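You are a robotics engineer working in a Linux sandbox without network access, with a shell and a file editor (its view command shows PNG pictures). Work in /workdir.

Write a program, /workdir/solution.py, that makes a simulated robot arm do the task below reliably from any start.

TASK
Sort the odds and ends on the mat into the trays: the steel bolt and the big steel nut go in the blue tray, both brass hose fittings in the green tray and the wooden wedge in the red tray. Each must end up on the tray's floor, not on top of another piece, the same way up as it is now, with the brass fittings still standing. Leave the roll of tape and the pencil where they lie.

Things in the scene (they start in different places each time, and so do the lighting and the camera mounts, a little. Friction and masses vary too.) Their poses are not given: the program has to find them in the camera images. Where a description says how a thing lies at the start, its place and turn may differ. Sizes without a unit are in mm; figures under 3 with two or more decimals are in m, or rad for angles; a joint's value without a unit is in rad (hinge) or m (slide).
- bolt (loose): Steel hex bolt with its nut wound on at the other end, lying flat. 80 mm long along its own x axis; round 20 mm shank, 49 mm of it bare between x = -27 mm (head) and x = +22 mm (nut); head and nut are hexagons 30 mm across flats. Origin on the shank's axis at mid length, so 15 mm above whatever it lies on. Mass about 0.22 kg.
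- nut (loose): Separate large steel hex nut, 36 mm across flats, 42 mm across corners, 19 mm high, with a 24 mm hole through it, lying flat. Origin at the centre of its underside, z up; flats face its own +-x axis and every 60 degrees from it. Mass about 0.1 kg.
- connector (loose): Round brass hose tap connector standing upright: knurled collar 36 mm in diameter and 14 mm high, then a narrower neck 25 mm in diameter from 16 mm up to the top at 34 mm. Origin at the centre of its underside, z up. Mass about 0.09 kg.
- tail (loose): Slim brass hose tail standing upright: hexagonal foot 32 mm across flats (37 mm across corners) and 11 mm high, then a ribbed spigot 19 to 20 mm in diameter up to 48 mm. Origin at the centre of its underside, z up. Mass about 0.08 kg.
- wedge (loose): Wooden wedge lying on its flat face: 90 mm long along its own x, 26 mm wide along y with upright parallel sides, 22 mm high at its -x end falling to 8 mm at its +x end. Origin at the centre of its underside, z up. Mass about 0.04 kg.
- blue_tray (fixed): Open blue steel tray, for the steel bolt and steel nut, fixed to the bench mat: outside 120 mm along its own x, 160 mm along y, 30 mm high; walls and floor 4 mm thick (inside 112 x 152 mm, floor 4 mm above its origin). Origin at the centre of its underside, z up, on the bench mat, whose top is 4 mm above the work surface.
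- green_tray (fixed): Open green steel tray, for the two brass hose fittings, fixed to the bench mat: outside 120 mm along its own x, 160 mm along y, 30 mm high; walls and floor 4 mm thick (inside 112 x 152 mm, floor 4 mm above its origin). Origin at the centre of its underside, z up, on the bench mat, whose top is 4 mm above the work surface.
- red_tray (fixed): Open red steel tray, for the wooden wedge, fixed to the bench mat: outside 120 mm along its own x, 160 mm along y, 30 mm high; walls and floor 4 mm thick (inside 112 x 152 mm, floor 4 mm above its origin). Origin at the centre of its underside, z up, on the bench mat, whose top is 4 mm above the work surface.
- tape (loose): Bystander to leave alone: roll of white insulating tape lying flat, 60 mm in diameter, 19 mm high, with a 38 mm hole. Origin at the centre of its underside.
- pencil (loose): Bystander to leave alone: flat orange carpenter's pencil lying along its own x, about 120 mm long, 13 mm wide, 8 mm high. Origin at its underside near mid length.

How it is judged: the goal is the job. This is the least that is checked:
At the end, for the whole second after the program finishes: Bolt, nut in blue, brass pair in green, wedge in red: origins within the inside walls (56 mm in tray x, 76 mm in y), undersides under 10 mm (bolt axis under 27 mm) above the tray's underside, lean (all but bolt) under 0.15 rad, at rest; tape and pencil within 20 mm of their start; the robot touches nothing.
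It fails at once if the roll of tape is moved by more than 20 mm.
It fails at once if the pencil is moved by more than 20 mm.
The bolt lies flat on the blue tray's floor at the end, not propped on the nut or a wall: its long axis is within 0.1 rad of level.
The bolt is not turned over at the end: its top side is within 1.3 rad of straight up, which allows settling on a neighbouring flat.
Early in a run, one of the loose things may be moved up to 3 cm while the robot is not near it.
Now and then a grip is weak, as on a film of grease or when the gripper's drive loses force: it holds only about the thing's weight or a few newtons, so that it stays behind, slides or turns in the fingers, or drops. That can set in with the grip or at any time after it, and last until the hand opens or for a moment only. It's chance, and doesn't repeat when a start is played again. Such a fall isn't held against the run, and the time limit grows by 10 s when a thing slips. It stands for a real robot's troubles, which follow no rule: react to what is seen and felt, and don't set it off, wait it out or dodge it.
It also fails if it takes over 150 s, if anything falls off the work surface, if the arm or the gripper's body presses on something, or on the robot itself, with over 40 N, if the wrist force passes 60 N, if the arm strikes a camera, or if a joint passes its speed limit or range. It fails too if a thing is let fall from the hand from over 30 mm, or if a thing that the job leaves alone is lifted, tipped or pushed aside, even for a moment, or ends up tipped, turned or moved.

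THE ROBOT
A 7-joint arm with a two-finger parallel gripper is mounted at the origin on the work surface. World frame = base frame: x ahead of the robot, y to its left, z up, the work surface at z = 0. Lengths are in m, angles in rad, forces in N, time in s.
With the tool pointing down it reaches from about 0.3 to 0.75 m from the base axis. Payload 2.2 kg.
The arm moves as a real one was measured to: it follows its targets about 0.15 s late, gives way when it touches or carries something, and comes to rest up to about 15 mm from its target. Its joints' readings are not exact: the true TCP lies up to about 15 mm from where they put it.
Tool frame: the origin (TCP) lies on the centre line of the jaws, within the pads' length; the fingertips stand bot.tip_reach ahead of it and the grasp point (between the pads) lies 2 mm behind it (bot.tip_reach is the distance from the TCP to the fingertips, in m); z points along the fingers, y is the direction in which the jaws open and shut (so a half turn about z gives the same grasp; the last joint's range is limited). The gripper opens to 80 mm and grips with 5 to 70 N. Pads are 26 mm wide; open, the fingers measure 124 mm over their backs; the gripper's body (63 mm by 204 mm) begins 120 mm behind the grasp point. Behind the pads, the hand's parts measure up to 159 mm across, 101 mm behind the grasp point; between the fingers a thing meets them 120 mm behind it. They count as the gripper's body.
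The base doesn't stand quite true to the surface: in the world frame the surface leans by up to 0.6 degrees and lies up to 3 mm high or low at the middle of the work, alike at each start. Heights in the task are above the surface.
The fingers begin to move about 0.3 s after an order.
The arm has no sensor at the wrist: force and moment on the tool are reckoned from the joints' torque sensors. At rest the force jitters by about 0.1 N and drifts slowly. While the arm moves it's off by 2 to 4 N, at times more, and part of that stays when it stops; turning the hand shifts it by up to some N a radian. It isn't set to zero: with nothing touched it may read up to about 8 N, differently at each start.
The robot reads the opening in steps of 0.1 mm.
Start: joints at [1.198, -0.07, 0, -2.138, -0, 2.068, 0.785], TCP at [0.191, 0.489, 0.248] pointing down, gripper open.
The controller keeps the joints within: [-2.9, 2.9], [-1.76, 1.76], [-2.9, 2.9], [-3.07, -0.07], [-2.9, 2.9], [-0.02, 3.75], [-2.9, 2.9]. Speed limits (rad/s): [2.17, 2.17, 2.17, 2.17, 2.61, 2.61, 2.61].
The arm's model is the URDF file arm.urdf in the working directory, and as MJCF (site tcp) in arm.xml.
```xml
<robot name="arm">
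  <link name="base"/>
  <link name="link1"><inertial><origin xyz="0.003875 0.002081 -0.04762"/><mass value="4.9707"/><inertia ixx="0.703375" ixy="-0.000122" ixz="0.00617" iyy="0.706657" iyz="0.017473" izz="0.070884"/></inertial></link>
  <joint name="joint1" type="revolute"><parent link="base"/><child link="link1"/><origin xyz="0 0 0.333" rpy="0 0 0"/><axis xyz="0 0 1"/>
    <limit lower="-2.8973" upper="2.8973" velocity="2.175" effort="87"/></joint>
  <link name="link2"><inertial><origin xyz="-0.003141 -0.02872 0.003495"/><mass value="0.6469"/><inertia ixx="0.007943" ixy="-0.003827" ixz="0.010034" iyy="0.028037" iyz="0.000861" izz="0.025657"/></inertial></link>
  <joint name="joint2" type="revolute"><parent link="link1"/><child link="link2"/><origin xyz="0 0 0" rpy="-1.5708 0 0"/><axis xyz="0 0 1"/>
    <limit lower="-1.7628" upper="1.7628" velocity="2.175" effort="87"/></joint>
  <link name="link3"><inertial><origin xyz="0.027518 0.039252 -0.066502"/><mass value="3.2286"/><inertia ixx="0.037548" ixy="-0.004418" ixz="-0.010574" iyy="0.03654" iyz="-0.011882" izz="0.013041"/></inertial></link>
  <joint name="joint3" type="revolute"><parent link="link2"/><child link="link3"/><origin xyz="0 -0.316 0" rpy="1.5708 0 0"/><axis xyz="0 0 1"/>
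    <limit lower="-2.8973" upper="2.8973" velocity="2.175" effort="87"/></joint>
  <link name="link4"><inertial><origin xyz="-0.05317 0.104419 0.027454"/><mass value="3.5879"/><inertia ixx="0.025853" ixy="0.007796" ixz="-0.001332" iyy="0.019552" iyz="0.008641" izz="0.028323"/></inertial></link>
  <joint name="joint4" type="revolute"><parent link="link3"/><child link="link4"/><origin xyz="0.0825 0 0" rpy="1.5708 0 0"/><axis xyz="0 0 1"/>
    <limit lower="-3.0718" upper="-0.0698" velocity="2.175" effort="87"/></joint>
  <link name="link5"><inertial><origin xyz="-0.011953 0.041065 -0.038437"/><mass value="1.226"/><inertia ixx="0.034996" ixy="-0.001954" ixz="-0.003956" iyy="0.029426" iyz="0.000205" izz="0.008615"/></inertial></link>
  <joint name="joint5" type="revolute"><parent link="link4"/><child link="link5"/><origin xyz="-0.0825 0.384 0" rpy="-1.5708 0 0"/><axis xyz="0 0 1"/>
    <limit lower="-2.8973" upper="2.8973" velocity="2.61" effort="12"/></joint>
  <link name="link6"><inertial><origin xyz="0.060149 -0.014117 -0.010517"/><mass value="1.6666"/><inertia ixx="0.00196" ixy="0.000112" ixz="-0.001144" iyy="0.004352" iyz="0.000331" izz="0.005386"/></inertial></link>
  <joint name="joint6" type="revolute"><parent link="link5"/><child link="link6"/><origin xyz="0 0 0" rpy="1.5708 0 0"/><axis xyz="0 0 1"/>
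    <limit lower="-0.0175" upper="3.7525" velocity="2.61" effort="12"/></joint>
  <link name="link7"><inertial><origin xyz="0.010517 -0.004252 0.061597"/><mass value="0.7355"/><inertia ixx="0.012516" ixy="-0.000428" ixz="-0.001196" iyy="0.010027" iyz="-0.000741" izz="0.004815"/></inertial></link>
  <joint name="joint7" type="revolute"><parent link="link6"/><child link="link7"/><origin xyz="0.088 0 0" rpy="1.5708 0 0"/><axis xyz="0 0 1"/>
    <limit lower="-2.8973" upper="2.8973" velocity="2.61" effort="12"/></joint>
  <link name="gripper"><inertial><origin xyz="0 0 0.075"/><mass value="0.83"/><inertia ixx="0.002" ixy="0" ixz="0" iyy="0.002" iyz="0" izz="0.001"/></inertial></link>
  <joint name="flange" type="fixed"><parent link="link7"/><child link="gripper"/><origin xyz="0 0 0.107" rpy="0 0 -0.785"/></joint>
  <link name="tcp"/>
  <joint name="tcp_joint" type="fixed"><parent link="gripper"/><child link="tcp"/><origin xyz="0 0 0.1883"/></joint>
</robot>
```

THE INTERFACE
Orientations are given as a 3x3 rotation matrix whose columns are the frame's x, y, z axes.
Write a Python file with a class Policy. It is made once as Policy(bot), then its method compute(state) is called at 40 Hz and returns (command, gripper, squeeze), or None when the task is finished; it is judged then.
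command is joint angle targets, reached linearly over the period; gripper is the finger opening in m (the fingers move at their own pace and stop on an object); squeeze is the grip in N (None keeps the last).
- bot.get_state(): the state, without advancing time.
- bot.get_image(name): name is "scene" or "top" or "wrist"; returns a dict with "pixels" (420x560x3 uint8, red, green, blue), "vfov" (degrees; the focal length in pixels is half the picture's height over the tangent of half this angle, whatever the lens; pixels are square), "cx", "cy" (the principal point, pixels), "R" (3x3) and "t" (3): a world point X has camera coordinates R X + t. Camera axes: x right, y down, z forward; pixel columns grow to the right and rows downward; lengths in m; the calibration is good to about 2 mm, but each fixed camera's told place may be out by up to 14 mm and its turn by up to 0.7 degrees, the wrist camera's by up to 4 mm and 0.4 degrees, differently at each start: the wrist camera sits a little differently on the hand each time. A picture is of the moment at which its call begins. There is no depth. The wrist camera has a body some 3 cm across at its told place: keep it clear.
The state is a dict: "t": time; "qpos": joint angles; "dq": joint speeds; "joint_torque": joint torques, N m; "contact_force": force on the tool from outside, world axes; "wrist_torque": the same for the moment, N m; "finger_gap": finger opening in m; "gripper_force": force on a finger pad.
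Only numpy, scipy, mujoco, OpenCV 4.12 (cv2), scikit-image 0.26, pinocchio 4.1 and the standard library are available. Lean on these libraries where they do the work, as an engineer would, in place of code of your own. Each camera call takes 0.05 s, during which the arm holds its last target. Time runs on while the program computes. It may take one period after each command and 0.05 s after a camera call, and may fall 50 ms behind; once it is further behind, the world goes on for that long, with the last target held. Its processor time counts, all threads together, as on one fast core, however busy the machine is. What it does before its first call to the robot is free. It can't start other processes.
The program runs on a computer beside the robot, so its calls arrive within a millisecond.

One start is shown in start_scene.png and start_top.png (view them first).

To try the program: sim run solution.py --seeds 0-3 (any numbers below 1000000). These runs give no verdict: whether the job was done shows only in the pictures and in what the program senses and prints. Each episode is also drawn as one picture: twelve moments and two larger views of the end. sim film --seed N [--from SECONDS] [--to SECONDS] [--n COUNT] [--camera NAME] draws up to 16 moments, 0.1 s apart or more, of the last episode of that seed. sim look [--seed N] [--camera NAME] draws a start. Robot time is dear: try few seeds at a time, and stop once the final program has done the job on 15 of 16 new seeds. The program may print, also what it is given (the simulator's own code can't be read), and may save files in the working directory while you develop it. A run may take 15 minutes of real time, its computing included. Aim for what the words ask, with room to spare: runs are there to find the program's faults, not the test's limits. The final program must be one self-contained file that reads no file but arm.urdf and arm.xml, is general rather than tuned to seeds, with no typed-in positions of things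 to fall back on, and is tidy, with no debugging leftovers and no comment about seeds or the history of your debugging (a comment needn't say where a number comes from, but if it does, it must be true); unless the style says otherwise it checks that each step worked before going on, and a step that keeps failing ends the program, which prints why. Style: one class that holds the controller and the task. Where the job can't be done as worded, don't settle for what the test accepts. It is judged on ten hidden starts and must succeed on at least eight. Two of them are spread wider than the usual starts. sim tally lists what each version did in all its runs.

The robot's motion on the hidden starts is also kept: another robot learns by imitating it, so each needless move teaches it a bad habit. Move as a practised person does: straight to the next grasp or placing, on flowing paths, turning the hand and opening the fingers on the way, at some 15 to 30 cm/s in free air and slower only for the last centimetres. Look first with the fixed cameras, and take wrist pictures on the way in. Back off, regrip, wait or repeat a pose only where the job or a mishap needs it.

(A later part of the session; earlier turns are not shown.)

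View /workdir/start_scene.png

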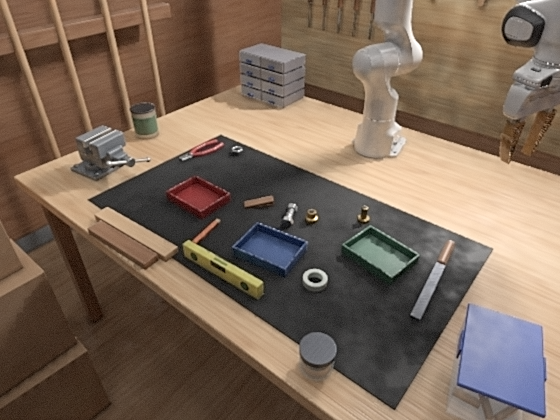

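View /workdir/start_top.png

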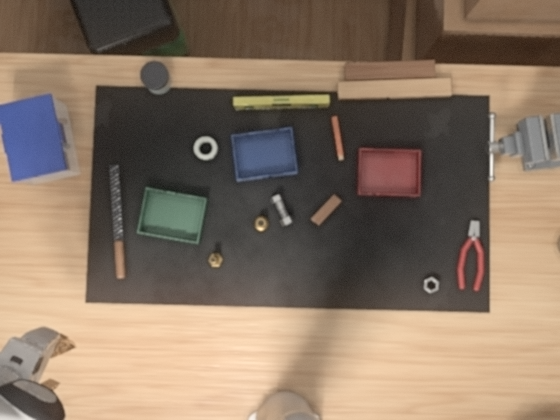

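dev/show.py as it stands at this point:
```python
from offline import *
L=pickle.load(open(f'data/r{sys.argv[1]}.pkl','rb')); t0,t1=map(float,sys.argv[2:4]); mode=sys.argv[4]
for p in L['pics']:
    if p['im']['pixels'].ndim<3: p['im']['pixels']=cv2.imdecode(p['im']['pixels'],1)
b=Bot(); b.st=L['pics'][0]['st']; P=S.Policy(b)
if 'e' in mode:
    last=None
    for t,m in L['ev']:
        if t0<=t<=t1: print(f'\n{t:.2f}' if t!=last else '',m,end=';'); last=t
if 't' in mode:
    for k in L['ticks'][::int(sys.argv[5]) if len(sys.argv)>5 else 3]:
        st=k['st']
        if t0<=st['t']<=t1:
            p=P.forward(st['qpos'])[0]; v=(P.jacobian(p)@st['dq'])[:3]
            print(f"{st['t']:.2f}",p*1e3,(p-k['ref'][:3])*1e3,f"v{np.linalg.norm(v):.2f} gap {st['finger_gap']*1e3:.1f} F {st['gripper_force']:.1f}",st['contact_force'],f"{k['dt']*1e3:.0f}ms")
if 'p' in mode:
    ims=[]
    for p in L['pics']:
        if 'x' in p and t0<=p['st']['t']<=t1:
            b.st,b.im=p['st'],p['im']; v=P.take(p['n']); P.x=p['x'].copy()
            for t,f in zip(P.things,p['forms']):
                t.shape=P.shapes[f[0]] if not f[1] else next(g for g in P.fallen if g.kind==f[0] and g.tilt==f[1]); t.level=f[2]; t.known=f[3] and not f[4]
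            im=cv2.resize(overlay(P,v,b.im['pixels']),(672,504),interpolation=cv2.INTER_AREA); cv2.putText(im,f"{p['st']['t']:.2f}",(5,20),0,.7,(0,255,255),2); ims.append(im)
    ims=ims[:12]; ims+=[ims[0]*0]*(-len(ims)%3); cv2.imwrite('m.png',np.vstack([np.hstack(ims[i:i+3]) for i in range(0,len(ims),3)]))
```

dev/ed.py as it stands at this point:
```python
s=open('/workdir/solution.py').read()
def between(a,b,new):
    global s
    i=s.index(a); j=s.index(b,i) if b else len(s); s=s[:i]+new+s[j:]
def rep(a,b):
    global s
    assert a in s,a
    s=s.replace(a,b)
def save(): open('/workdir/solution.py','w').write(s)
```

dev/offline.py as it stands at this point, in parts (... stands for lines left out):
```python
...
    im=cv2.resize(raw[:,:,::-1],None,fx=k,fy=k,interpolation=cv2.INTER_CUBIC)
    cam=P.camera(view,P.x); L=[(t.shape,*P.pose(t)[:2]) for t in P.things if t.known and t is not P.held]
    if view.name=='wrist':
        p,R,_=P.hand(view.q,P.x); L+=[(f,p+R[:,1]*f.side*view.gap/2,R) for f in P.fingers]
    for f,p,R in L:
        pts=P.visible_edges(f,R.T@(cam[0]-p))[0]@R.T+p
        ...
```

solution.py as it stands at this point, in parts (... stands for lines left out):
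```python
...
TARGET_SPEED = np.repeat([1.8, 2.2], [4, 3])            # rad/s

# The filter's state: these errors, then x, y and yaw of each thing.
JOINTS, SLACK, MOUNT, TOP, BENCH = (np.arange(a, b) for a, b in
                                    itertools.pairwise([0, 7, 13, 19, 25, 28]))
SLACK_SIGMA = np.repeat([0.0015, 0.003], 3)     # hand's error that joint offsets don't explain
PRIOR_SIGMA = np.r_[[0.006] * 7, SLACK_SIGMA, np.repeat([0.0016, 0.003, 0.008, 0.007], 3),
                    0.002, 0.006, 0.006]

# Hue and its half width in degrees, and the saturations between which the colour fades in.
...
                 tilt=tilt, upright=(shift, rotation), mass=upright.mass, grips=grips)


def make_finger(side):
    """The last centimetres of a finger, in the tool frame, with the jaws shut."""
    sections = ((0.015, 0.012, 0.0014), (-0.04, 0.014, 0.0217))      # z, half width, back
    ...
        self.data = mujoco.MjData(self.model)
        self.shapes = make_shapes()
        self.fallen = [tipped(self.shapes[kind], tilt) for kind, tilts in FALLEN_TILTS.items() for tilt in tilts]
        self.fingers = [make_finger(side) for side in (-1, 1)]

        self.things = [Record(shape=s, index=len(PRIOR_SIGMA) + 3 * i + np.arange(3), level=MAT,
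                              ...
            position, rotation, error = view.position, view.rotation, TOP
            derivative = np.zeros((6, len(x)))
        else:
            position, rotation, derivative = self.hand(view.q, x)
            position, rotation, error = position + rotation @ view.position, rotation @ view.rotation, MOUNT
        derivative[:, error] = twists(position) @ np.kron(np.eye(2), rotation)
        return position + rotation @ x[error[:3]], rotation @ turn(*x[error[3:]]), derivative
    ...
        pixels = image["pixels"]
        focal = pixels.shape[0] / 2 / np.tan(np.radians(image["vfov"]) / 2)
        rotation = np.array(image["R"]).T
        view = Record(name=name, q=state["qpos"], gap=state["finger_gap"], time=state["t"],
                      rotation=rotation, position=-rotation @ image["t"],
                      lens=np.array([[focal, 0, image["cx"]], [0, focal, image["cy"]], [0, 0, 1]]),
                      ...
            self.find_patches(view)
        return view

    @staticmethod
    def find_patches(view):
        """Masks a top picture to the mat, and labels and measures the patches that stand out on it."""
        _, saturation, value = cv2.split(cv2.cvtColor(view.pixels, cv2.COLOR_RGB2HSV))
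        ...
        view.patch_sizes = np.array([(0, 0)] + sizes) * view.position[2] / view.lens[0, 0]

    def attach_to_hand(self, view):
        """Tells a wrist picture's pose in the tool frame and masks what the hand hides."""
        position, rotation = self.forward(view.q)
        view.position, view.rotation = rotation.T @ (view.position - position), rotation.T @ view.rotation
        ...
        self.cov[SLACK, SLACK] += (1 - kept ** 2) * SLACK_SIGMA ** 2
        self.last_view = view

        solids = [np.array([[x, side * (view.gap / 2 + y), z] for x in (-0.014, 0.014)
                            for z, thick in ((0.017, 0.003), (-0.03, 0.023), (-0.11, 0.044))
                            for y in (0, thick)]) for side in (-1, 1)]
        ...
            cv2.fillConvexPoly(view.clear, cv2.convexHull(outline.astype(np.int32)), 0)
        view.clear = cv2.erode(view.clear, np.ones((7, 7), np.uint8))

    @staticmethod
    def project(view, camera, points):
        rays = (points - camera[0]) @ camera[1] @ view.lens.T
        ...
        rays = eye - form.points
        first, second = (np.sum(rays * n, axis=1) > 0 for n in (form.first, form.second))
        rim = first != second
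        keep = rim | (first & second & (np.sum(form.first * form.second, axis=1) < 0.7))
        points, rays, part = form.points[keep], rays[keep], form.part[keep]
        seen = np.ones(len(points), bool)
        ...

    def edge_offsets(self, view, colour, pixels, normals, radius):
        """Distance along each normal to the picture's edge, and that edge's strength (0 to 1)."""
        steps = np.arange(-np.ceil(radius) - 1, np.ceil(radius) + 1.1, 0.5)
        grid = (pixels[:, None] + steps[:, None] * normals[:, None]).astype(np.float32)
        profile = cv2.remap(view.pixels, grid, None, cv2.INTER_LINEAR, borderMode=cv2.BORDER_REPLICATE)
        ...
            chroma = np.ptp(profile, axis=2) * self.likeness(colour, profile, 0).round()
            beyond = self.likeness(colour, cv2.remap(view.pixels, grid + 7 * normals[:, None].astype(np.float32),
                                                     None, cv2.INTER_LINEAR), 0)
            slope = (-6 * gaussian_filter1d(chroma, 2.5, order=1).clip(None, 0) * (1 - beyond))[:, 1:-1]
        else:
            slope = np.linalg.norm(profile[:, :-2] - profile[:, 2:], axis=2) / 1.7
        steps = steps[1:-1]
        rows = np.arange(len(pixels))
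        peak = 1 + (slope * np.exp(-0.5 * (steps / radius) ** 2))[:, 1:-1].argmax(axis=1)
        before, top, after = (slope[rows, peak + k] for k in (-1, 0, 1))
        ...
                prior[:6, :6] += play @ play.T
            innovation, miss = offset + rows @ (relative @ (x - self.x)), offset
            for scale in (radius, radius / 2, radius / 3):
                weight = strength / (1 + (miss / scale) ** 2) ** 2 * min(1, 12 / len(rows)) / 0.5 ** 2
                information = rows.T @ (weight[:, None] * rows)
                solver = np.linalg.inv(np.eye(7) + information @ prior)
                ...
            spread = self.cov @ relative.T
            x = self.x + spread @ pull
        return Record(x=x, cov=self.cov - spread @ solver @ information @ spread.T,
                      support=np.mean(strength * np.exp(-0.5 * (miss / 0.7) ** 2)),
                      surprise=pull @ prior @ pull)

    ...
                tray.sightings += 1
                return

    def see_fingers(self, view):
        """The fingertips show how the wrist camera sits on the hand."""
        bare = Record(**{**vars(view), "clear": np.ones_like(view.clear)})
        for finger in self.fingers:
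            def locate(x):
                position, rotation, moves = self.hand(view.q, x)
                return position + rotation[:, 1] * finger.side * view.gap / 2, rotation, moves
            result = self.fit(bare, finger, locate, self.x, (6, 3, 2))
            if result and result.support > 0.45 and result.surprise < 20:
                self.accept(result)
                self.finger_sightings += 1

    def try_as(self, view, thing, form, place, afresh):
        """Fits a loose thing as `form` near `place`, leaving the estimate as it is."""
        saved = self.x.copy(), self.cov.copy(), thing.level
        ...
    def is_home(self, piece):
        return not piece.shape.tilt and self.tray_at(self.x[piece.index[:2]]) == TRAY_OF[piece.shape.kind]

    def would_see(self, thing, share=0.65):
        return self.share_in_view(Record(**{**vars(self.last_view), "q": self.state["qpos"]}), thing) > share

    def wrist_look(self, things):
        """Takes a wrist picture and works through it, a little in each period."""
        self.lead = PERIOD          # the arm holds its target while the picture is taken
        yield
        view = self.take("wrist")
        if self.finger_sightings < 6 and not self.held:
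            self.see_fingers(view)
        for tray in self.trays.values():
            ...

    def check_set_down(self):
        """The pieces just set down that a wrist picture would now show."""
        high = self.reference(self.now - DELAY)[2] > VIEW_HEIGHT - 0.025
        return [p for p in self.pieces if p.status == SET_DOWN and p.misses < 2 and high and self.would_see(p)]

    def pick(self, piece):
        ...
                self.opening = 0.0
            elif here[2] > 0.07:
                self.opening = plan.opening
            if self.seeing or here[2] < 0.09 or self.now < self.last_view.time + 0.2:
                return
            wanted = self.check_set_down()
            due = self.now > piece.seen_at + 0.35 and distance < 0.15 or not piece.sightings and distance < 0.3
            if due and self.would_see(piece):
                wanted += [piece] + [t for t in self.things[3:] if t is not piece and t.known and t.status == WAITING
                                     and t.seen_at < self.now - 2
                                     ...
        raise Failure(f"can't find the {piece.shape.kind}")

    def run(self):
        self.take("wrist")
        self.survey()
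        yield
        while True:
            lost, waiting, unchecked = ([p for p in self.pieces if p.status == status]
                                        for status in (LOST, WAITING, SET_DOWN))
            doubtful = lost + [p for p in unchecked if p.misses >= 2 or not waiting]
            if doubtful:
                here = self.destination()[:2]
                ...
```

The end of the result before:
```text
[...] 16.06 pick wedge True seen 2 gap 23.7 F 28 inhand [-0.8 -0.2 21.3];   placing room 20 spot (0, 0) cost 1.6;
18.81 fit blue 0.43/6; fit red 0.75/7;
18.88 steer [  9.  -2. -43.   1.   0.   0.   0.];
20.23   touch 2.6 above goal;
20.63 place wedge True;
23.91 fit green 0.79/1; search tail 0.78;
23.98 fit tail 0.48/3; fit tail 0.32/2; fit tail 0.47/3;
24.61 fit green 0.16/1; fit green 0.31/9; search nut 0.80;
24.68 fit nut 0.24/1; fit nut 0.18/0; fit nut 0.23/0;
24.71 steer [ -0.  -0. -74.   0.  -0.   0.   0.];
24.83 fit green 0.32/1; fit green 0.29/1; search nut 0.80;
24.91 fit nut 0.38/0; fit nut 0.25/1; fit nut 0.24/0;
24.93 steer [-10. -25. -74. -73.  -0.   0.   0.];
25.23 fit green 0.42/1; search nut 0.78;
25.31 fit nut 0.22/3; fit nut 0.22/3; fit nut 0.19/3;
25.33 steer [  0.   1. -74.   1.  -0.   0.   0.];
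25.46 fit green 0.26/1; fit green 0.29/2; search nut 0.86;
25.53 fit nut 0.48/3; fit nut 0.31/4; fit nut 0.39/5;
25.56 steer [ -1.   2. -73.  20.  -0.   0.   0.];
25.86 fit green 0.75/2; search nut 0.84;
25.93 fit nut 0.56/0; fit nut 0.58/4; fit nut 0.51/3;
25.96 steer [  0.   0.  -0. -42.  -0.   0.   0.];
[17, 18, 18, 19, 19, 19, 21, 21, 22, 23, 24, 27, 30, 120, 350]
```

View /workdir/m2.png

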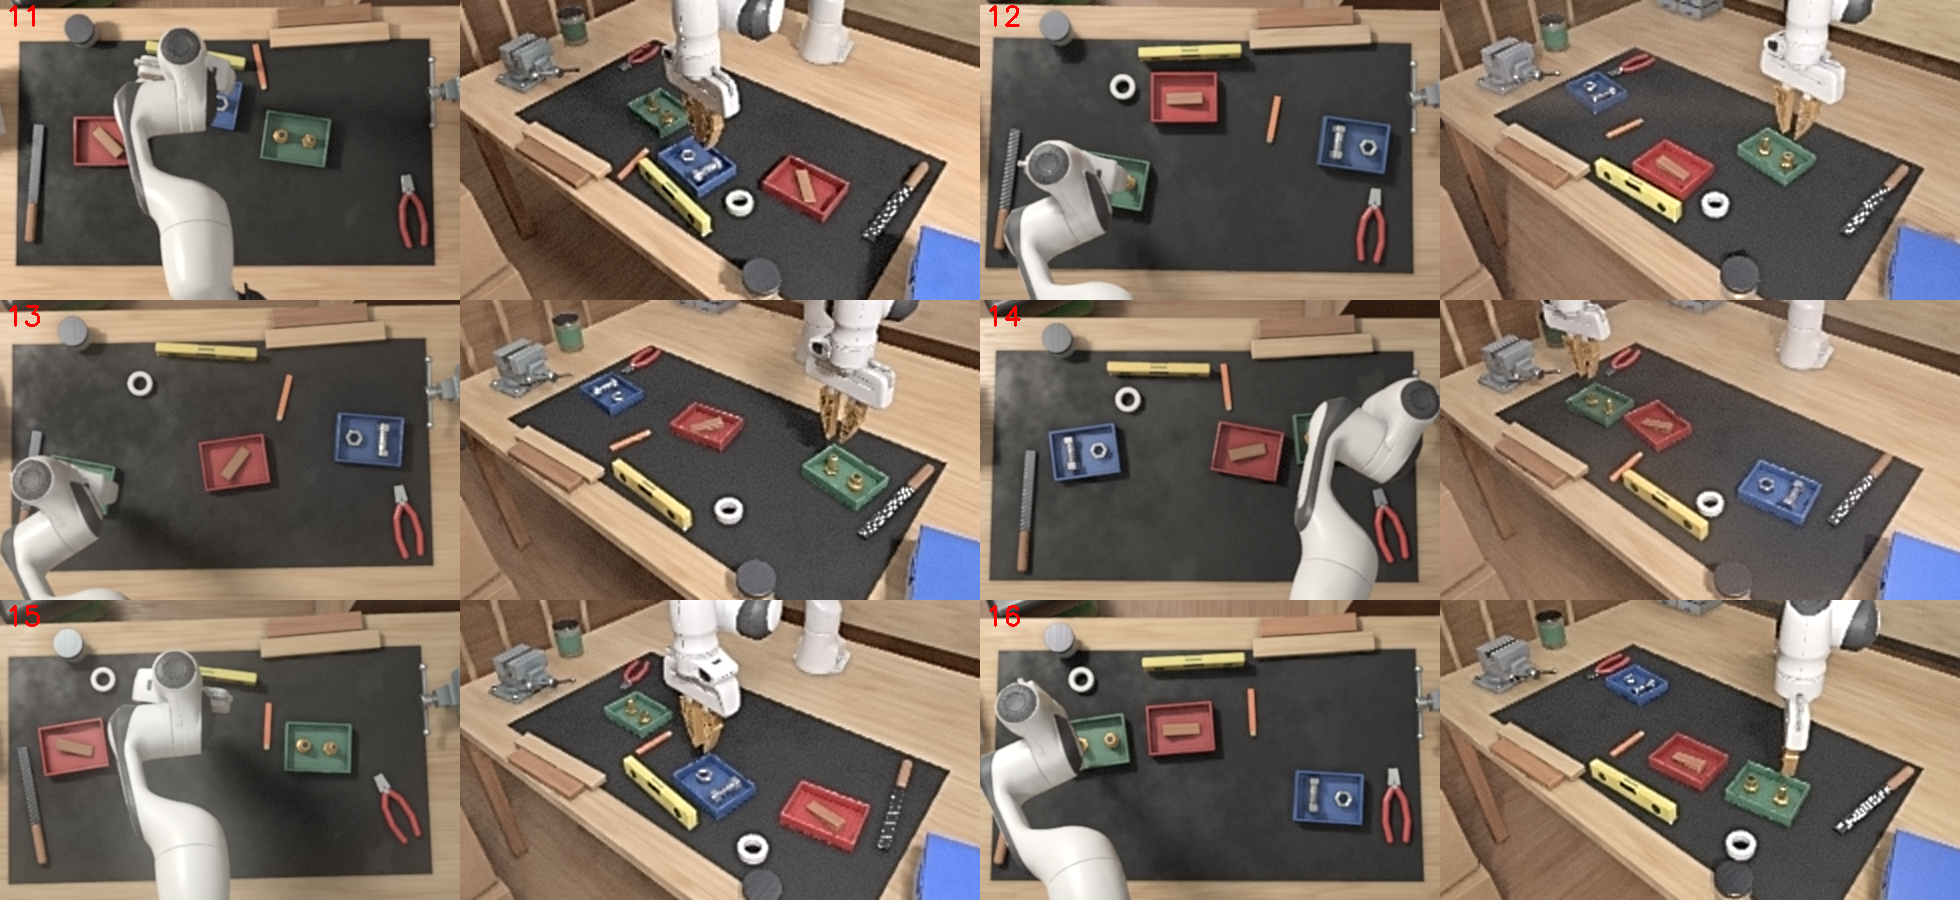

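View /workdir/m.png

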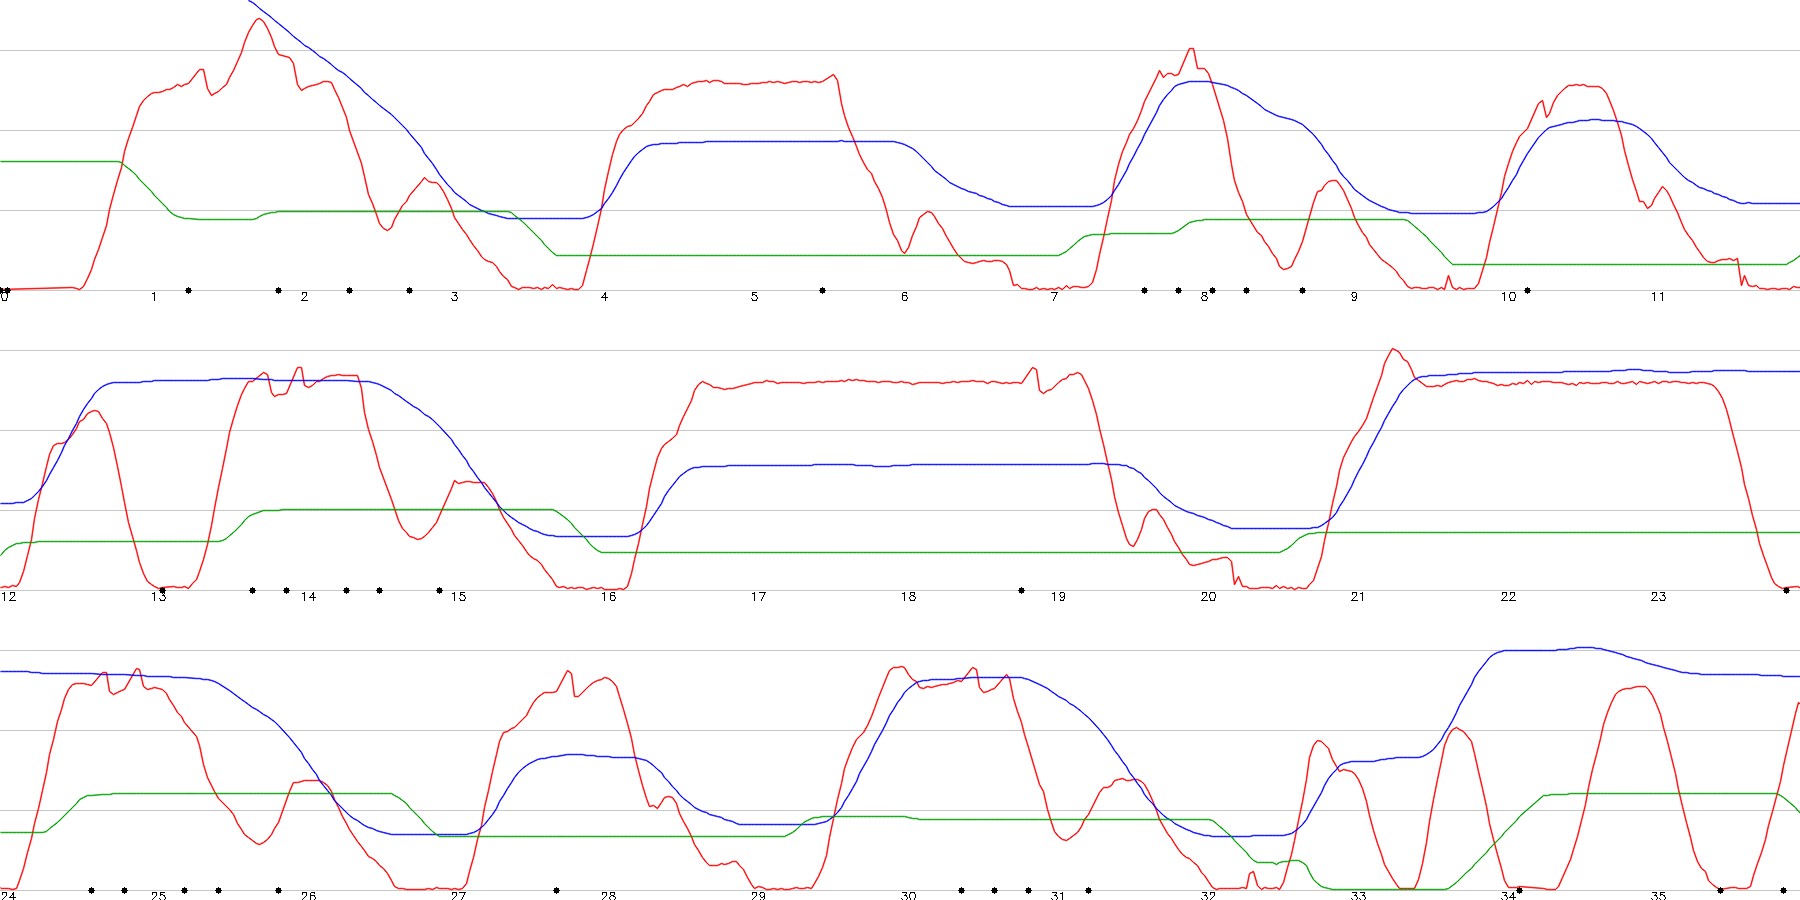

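```bash
cd /workdir; python dev/show.py 64696 8 33 e | grep -E "pick|place|tail|connector" | cut -c1-200; python dev/show.py 65415 1 13.8 p
```

View /workdir/m.png

```text
8.38 pick tail True seen 3 gap 16.2 F 28 inhand [-0.3  0.3 35. ];   placing room 22 spot (0, 0.036) cost 1.2;
11.76 place tail True;
12.23 fit green 0.66/1; fit red 0.81/1; search connector 0.71;
12.31 fit connector 0.54/2;
12.76 fit green 0.79/0; fit red 0.93/1; search tail 0.74;
12.83 fit tail 0.46/0; fit tail 0.41/0; fit tail 0.39/0; search connector 0.67;
12.86 fit connector 0.56/0; search wedge 0.70;
14.01 pick connector True seen 2 gap 21.6 F 28 inhand [-0.7 -0.3 37. ];   placing room 22 spot (0, -0.036) cost 0.6;
16.38 place connector True;
18.21 fit green 0.67/0; fit red 0.48/0; search connector 0.49;
18.28 fit connector 0.19/3;
19.31 pick wedge True seen 3 gap 23.7 F 28 inhand [-0.5 -0.9 21.3];   placing room 20 spot (0, 0) cost 0.8;
21.88 place wedge True;
24.58 pick bolt True seen 3 gap 17.1 F 28 inhand [ 0.1  0.5 21.9];   placing room 10 spot (0, 0.036) cost 2.0;
27.36 place bolt True;
31.56 fit green 0.61/1; fit red 0.55/0; search connector 0.64;
31.63 fit connector 0.55/1;
```

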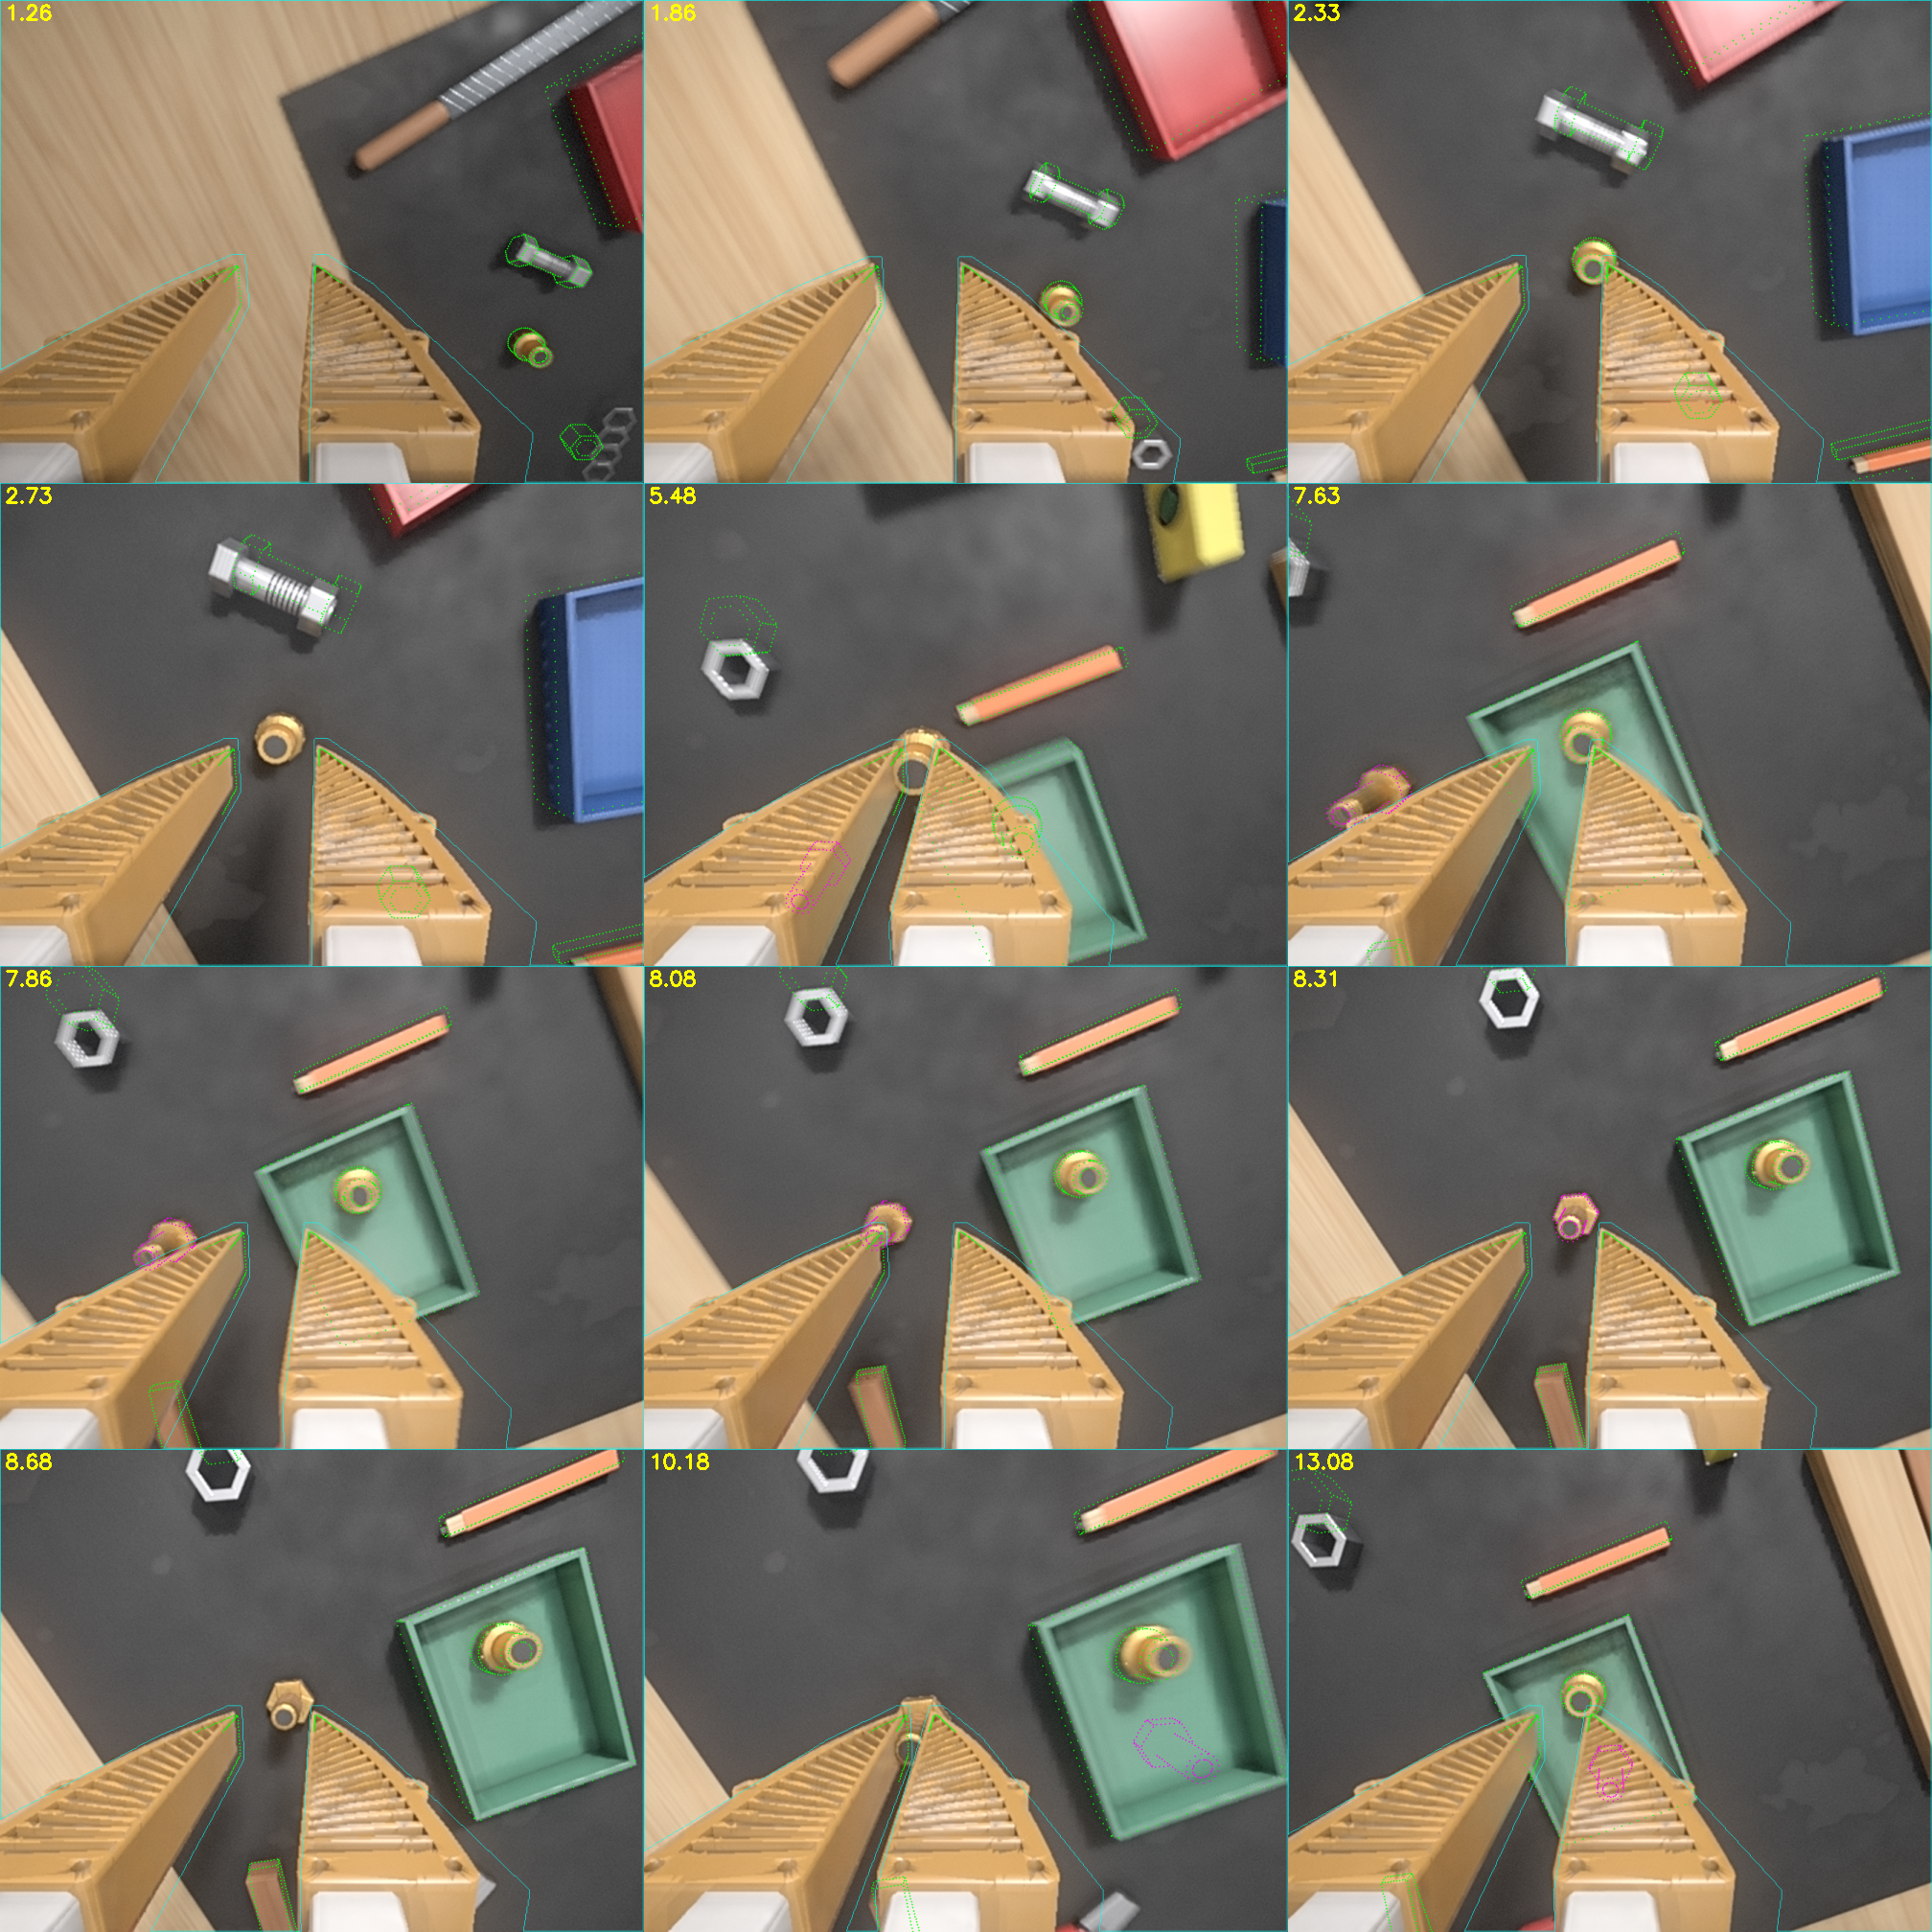

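```bash
cd /workdir; cat > dev/replay.py <<'E'
from offline import *
import collections
def replay(name,verbose=False):
    L=pickle.load(open(f'data/r{name}.pkl','rb')); pics=[p for p in L['pics'] if 'x' in p or p is L['pics'][0]]
    for p in pics:
        if p['im']['pixels'].ndim<3: p['im']['pixels']=cv2.imdecode(p['im']['pixels'],1)
    sup=collections.defaultdict(list)
    class R(S.Policy):
        def fit(s,v,f,*a):
            r=super().fit(v,f,*a); s.cur[f.kind]=max(s.cur.get(f.kind,(0,0)),(r.support,r.surprise) if r else (0,0)); return r
    b=Bot(); b.st,b.im=pics[0]['st'],pics[0]['im']; P=R(b); P.cur={}; v=P.take('wrist'); P.see_fingers(v); f0=dict(P.cur); b.st,b.im=pics[1]['st'],pics[1]['im']; P.survey()
    held={k['st']['t']:k['held'] for k in L['ticks']}; was=set()
    for p in pics[2:]:
        if p['n']!='wrist': continue
        b.st,b.im=p['st'],p['im']; P.state=b.st; P.cur={}; h=held[min(held,key=lambda t:abs(t-b.st['t']))]; off=len(p['x'])-30
        for i,(t,f) in enumerate(zip(P.things,p['forms'])):
            x=p['x'][off+3*i:off+3*i+3]
            if i>2 and np.linalg.norm(x[:2]-P.x[t.index[:2]])>.06: P.put(t,x,.003); t.shape=P.shapes[f[0]]; t.grips=1
        P.finger_sightings+=100*bool(h); list(P.wrist_look([] if h else [t for t in P.pieces if np.linalg.norm(P.x[t.index[:2]]-P.forward(b.st['qpos'])[0][:2])<.15])); P.finger_sightings%=100
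        for k,v in P.cur.items(): sup['tray' if k in P.trays else k].append(v[0])
        if verbose: print(f"{b.st['t']:.2f}",' '.join(f'{k} {v[0]:.2f}/{v[1]:.0f}' for k,v in P.cur.items()))
    print(name,f0,' '.join(f'{k} {np.percentile(v,20):.2f}/{np.median(v):.2f}' for k,v in sorted(sup.items())),'mount',P.x[S.MOUNT]*1e3,'bench',P.x[S.BENCH]*1e3,'lag',P.x[28]*1e3)
for n in sys.argv[1:] or '65415 64696 5694 42599 34334 72027 96018 66025 8095 75932'.split(): replay(n,len(sys.argv)>1)
E
python dev/replay.py | sed 's/np.float64//g' | cut -c1-330
cat > dev/e1.py <<'E'
from ed import *
rep("""JOINTS, SLACK, MOUNT, TOP, BENCH = (np.arange(a, b) for a, b in
                                    itertools.pairwise([0, 7, 13, 19, 25, 28]))""",
"""JOINTS, SLACK, MOUNT, TOP, BENCH, LAG = np.split(np.arange(29), [7, 13, 19, 25, 28])""")
rep("0.002, 0.006, 0.006]","0.002, 0.006, 0.006, 0.004]\nEXPOSURE = 0.012                    # roughly; a moving camera's picture lags by half of it, plus LAG")
rep("""            position, rotation, derivative = self.hand(view.q, x)
""","""            position, rotation, derivative = self.hand(view.q - view.dq * (EXPOSURE / 2 + x[LAG]), x)
            derivative[:, LAG] = -derivative[:, JOINTS] @ view.dq[:, None]
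""")
rep('view = Record(name=name, q=state["qpos"], gap','view = Record(name=name, q=state["qpos"], dq=state["dq"], blur=0.0, gap')
between("        solids = [np.array","    @staticmethod\n    def project",'''        speed = np.linalg.norm(self.jacobian(position)[:3] @ view.dq)
        view.blur = view.lens[0, 0] * speed * max(EXPOSURE + 2 * self.x[LAG[0]], 0) / (position[2] + 0.15)
        self.mask_hand(view)

    def mask_hand(self, view):
        """Marks the pixels of a wrist picture that the fingers and their load leave clear."""
        solids = [np.array([[x, side * (view.gap / 2 + y), z] for x in (-0.0145, 0.0145)
                            for z, back in ((0.016, 0.002), (-0.03, 0.022), (-0.11, 0.044))
                            for y in (0, back)]) for side in (-1, 1)]
        if self.held:
            solids.append(self.held.shape.corners @ self.held.in_hand[1].T + self.held.in_hand[0])
        camera = view.position + view.rotation @ self.x[MOUNT[:3]], view.rotation @ turn(*self.x[MOUNT[3:]])
        view.clear = np.ones_like(view.clear)
        for solid in solids:
            hull = cv2.convexHull(self.project(view, camera, solid).round().astype(np.int32))
            cv2.polylines(cv2.fillConvexPoly(view.clear, hull, 0), [hull], True, 0, 5)

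''')
rep('''"""Tells a wrist picture's pose in the tool frame and masks what the hand hides."""''','''"""Tells a wrist picture's pose in the tool frame, and lets the hand's slack drift."""''')
between("    def would_see","    def wrist_look",'''    def would_see(self, thing, share=0.65):
        """Whether enough of a thing would show in a wrist picture taken now."""
        view = altered(self.last_view, q=self.state["qpos"], gap=self.state["finger_gap"])
        self.mask_hand(view)
        return self.share_in_view(view, thing) > share

''')
rep("def wrap(","def altered(record, **changes):\n    return Record(**{**vars(record), **changes})\n\n\ndef wrap(")
between("    def see_fingers","    def try_as",'''    def see_fingers(self, view):
        """The fingertips show how the wrist camera sits on the hand."""
        shift = np.outer(self.fingers.part * 2 - 1, [0, view.gap / 2, 0])
        fingers = altered(self.fingers, points=self.fingers.points + shift)
        bare = altered(view, clear=np.ones_like(view.clear), dq=np.zeros(7), blur=0.0)
        result = self.fit(bare, fingers, lambda x: self.hand(view.q, x), self.x, (6, 4, 3, 2))
        if result and result.support > 0.55 and result.surprise < 20:
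            self.accept(result)
            self.finger_sightings += 1

''')
between("def make_finger","class Policy",'''def make_fingers():
    """The last centimetres of the fingers, in the tool frame, with the jaws shut."""
    sections = ((0.015, 0.012, 0.0014), (-0.04, 0.014, 0.0217))     # z, half width, back
    fingers = shape("fingers", None, [np.array([[x, side * y, z] for z, half, back in sections
                                                for x in (-half, half) for y in (-0.0003, back)])
                                      for side in (-1, 1)], step=0.002)
    near_tips = fingers.points[:, 2] > -0.015
    return altered(fingers, planes=[], **{field: getattr(fingers, field)[near_tips]
                                          for field in ("points", "tangents", "first", "second", "part")})


''')
rep("[make_finger(side) for side in (-1, 1)]","make_fingers()")
rep("keep = rim | (first & second & (np.sum(form.first * form.second, axis=1) < 0.7))","keep = rim | first & second & (np.sum(form.first * form.second, axis=1) < 0.7) & bool(form.colour)")
rep("self.finger_sightings < 6 and not self.held","self.finger_sightings < 4 and not self.held and abs(view.gap - self.opening) < 0.001")
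rep("        self.take(\"wrist\")\n        self.survey()","        self.see_fingers(self.take(\"wrist\"))\n        self.survey()")
rep("""        steps = np.arange(-np.ceil(radius) - 1, np.ceil(radius) + 1.1, 0.5)""","""        smear = 0.4 + view.blur / 3
        steps = np.arange(-np.ceil(radius + smear) - 1, np.ceil(radius + smear) + 1.1, 0.5)""")
rep("slope = np.linalg.norm(profile[:, :-2] - profile[:, 2:], axis=2) / 1.7","slope = np.linalg.norm(gaussian_filter1d(profile, 2 * smear, axis=1, order=1), axis=2)\n            slope *= 1.75 * np.hypot(smear, 0.6) / 0.85")
rep("(1 - beyond))[:, 1:-1]","(1 - beyond))")
rep("slope = (-6 * gaussian_filter1d(chroma, 2.5, order=1).clip(None, 0) * (1 - beyond))","slope = -6 * gaussian_filter1d(chroma, 2.5, order=1).clip(None, 0) * (1 - beyond)")
rep("        steps = steps[1:-1]\n","")
rep("min(1, 12 / len(rows)) / 0.5 ** 2","min(1, 12 / len(rows)) / noise ** 2")
rep("        x = guess\n","        x, noise = guess, np.hypot(0.5, view.blur / 6)      # pixels\n")
rep("(miss / 0.7) ** 2","(miss / (1.4 * noise)) ** 2")
rep("""high = self.reference(self.now - DELAY)[2] > VIEW_HEIGHT - 0.025
        return [p for p in self.pieces if p.status == SET_DOWN and p.misses < 2 and high and self.would_see(p)]""",
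"""height = self.reference(self.now - DELAY)[2]
        return [p for p in self.pieces if p.status == SET_DOWN and p.misses < 3
                and height > p.shape.height + 0.05 and self.would_see(p)]""")
rep("p.misses >= 2 or","p.misses >= 3 or")
rep("if self.seeing or here[2] < 0.09 or self.now","if self.seeing or going_down and here[2] < 0.09 or self.now")
rep("if due and self.would_see(piece):","if due and here[2] > 0.09 and self.would_see(piece):")
save()
t=open('dev/offline.py').read()
t=t.replace("L+=[(f,p+R[:,1]*f.side*view.gap/2,R) for f in P.fingers]","L+=[(S.altered(P.fingers,points=P.fingers.points+np.outer(P.fingers.part*2-1,[0,view.gap/2,0])),p,R)]")
open('dev/offline.py','w').write(t)
t=open('dev/replay.py').read()
t=t.replace("P.finger_sightings+=100","P.opening=b.st['finger_gap'] if np.ptp([k['st']['finger_gap'] for k in L['ticks'] if abs(k['st']['t']-b.st['t'])<.09])<.001 else 1; P.finger_sightings+=100")
open('dev/replay.py','w').write(t)
E
python dev/e1.py; echo; python dev/replay.py | sed 's/np.float64//g' | cut -c1-330;  python dev/replay.py 65415
```

```text
65415 {'finger': ((0.21794757497790365), (1.643991803404508))} bolt 0.29/0.38 connector 0.26/0.31 finger 0.48/0.55 nut 0.42/0.54 tail 0.26/0.32 tray 0.31/0.49 wedge 0.31/0.39 mount [ 1.1 -0.2  1.8  4.6  5.3  1.4] bench [ 0.3  8.2 -5.1] lag 701.8675946539136
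64696 {'finger': ((0.558791052620932), (0.5844550374568697))} bolt 0.54/0.61 connector 0.24/0.39 finger 0.52/0.60 nut 0.56/0.60 tail 0.47/0.53 tray 0.53/0.69 wedge 0.56/0.63 mount [-1.  -1.   0.1  1.8  1.7  2.1] bench [ 0.6  0.8 -4.5] lag 604.4720236395829
5694 {'finger': ((0.6078205016835978), (1.7395149192126322))} bolt 0.37/0.58 connector 0.35/0.43 finger 0.75/0.76 nut 0.39/0.44 tail 0.23/0.31 tray 0.36/0.53 wedge 0.46/0.47 mount [-0.6 -1.7 -2.3  3.9 -3.6 -1.7] bench [ 0.6  5.7 -5.4] lag 701.6136441433442
42599 {'finger': ((0.6630182876398901), (0.41937430849107626))} bolt 0.55/0.57 connector 0.28/0.54 finger 0.45/0.55 nut 0.52/0.57 tail 0.51/0.53 tray 0.69/0.80 wedge 0.46/0.50 mount [ 0.4  1.7  2.1  1.   1.3 -1.5] bench [ 1.3  2.6 -4. ] lag 599.0443473512298
34334 {'finger': ((0.5999913538080488), (1.3909803364000792))} bolt 0.39/0.42 connector 0.53/0.55 finger 0.45/0.50 nut 0.48/0.52 tail 0.24/0.40 tray 0.59/0.65 wedge 0.47/0.50 mount [-1.7  0.   0.7  0.2 -1.5  1. ] bench [ 0.5 -1.3 -6.7] lag 604.4045689000583
72027 {'finger': ((0.5924700553654964), (1.850801150078608))} bolt 0.31/0.44 connector 0.36/0.55 finger 0.63/0.66 nut 0.55/0.57 tail 0.25/0.55 tray 0.58/0.67 wedge 0.54/0.59 mount [ 0.9 -1.7  0.5  2.3 -1.2  0.4] bench [ 0.8  3.  -4.5] lag 486.44543997292783
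96018 {'finger': ((0.7207065496243593), (1.4432107258842313))} bolt 0.48/0.53 connector 0.53/0.56 finger 0.47/0.60 nut 0.50/0.51 tail 0.31/0.35 tray 0.60/0.72 wedge 0.54/0.63 mount [ 0.3 -0.   1.4  2.9  3.7  1.9] bench [-1.2  2.2 -3.9] lag 603.9680414455958
66025 {'finger': ((0.5850186963113214), (0.9604643521525879))} bolt 0.51/0.55 connector 0.34/0.45 finger 0.57/0.61 nut 0.52/0.55 tail 0.41/0.51 tray 0.56/0.71 wedge 0.53/0.59 mount [-1.1  0.3  0.3  0.  -1.6  1.3] bench [ 0.7  2.2 -3.2] lag 453.07586673515226
8095 {'finger': ((0.3357437849924823), (1.0143063983162204))} bolt 0.46/0.57 connector 0.50/0.56 finger 0.46/0.53 nut 0.62/0.72 tail 0.54/0.54 tray 0.51/0.63 wedge 0.56/0.61 mount [ 1.2  0.4  3.7  3.4  1.4 -0.3] bench [-0.6  2.3 -3.1] lag 457.84316165750033
75932 {'finger': ((0.586849013386625), (1.8826085576028606))} bolt 0.47/0.49 connector 0.33/0.56 finger 0.57/0.60 nut 0.44/0.47 tail 0.48/0.49 tray 0.59/0.65 wedge 0.54/0.62 mount [-0.2 -1.8 -1.9  2.2 -1.6 -0.7] bench [ 0.9  3.2 -5.3] lag 700.5417981895879

65415 {'fingers': ((0.14752645443200993), (1.2544513993176711))} bolt 0.10/0.16 connector 0.19/0.26 fingers 0.42/0.57 nut 0.40/0.54 tail 0.16/0.23 tray 0.17/0.29 wedge 0.20/0.37 mount [3.  1.9 1.5 3.  4.2 0.9] bench [  1.   -0.1 -12.4] lag 4.58606729764154
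64696 {'fingers': ((0.5428556538529903), (0.8841207664682794))} bolt 0.58/0.62 connector 0.20/0.32 fingers 0.41/0.49 nut 0.46/0.50 tail 0.46/0.50 tray 0.57/0.69 wedge 0.58/0.63 mount [-0.9 -1.1 -0.1  1.9  1.5  1.3] bench [ 0.8  0.3 -4.6] lag -5.306478835896614
5694 {'fingers': ((0.6906679226355338), (3.2573178776771097))} bolt 0.27/0.61 connector 0.28/0.40 fingers 0.62/0.66 nut 0.22/0.32 tail 0.18/0.25 tray 0.29/0.47 wedge 0.41/0.45 mount [-0.6 -1.8 -1.8  3.  -2.7  0.7] bench [ 0.3  2.4 -6. ] lag 1.5367637662303422
42599 {'fingers': ((0.44713102076026134), (0.3477137727119827))} bolt 0.49/0.53 connector 0.27/0.50 fingers 0.53/0.59 nut 0.56/0.59 tail 0.53/0.54 tray 0.70/0.78 wedge 0.40/0.47 mount [ 0.4  2.4  1.6  1.5  1.2 -0.1] bench [ 1.7  2.9 -3.9] lag -5.5656001265386035
34334 {'fingers': ((0.6604347815503134), (1.4306379313909654))} bolt 0.39/0.44 connector 0.48/0.54 fingers 0.48/0.53 nut 0.51/0.54 tail 0.23/0.38 tray 0.57/0.64 wedge 0.45/0.48 mount [-1.5  0.   0.6  0.  -2.1  1. ] bench [ 0.4 -0.5 -6.3] lag -5.091647579627289
72027 {'fingers': ((0.4630742439762041), (1.72329804023761))} bolt 0.39/0.44 connector 0.38/0.49 fingers 0.28/0.42 nut 0.52/0.53 tail 0.25/0.53 tray 0.59/0.67 wedge 0.46/0.59 mount [ 0.8 -0.7  0.3  1.6 -0.8  0.5] bench [ 1.3  2.8 -4.4] lag -4.916214841534615
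96018 {'fingers': ((0.49227929163577355), (3.0823871932434606))} bolt 0.51/0.54 connector 0.51/0.54 fingers 0.44/0.52 nut 0.40/0.46 tail 0.27/0.32 tray 0.62/0.74 wedge 0.58/0.63 mount [ 2.4 -1.4 -1.7  1.8  1.5  1. ] bench [-0.3  1.5 -3.4] lag -5.557864916383247
66025 {'fingers': ((0.6834644711723523), (0.9036883000754162))} bolt 0.47/0.54 connector 0.32/0.46 fingers 0.49/0.59 nut 0.39/0.46 tail 0.33/0.41 tray 0.51/0.64 wedge 0.44/0.49 mount [-1.   0.3  0.7  1.  -2.6  1.3] bench [ 1.2  1.6 -2.8] lag -2.146577001505424
8095 {'fingers': ((0.47116287382126826), (2.9198115585888043))} bolt 0.44/0.57 connector 0.40/0.44 fingers 0.43/0.51 nut 0.62/0.72 tail 0.39/0.41 tray 0.52/0.63 wedge 0.49/0.58 mount [2.4 0.2 0.4 2.7 0.7 1.7] bench [ 0.8  1.1 -3.5] lag -5.59882328171595
75932 {'fingers': ((0.6960917674380183), (2.4918930509636827))} bolt 0.37/0.41 connector 0.28/0.49 fingers 0.56/0.64 nut 0.32/0.36 tail 0.43/0.48 tray 0.46/0.59 wedge 0.49/0.64 mount [-0.2 -1.7 -1.8  2.7 -1.4 -1. ] bench [ 1.   3.2 -5.1] lag -2.0537224201941378
1.26 red 0.22/1
1.86 fingers 0.49/5 blue 0.06/0 red 0.20/2 bolt 0.11/0 tail 0.23/0 connector 0.19/0
2.33 fingers 0.40/4 blue 0.11/4 bolt 0.23/0 tail 0.19/0 connector 0.20/0
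2.73 fingers 0.58/6 blue 0.25/6 bolt 0.18/0 tail 0.31/0 connector 0.40/0
5.48 green 0.42/3
7.63 fingers 0.40/0 green 0.61/6 tail 0.09/0 connector 0.26/0
7.86 green 0.42/0 tail 0.08/0 connector 0.14/0
8.08 fingers 0.57/0 green 0.31/0 tail 0.29/0 connector 0.13/0
8.31 fingers 0.70/0 green 0.38/2 tail 0.48/0
8.68 fingers 0.67/0 green 0.62/2 tail 0.53/1
10.18 green 0.23/0
13.08 green 0.80/2 connector 0.43/1
13.68 green 0.43/0 tail 0.17/0 connector 0.24/0
13.91 green 0.58/0 tail 0.16/1 connector 0.26/0
14.31 green 0.21/0 wedge 0.20/0
14.53 green 0.28/0 wedge 0.44/1
14.93 wedge 0.55/1
18.81 blue 0.15/1 red 0.17/3
23.91 green 0.96/1 tail 0.50/2 connector 0.52/0
24.61 green 0.19/0 connector 0.26/0
24.83 green 0.27/0
25.23 green 0.26/1 nut 0.15/0
25.46 green 0.41/1 nut 0.47/0
25.86 green 0.65/3 nut 0.60/0
27.71 blue 0.18/0
30.41 blue 0.14/1 red 0.09/0 bolt 0.07/0
30.63 red 0.16/1 bolt 0.07/0
30.86 red 0.26/1 bolt 0.16/2
31.26 red 0.43/6 bolt 0.39/2
34.13 red 0.66/3 bolt 0.47/1
35.47 red 0.88/4 wedge 0.50/3
35.89 red 0.76/1 wedge 0.30/0 bolt 0.13/0
36.29 red 0.28/0 wedge 0.12/0 bolt 0.10/0
36.52 red 0.53/4 bolt 0.29/0
39.09 blue 0.15/0 red 0.09/0
41.42 blue 0.50/9 red 0.58/3 nut 0.54/1 bolt 0.58/0
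42.34 blue 0.42/1 red 0.57/1 nut 0.55/1 bolt 0.15/0
65415 {'fingers': (np.float64(0.14752645443200993), np.float64(1.2544513993176711))} bolt 0.10/0.16 connector 0.19/0.26 fingers 0.42/0.57 nut 0.40/0.54 tail 0.16/0.23 tray 0.17/0.29 wedge 0.20/0.37 mount [3.  1.9 1.5 3.  4.2 0.9] bench [  1.   -0.1 -12.4] lag 4.58606729764154
```

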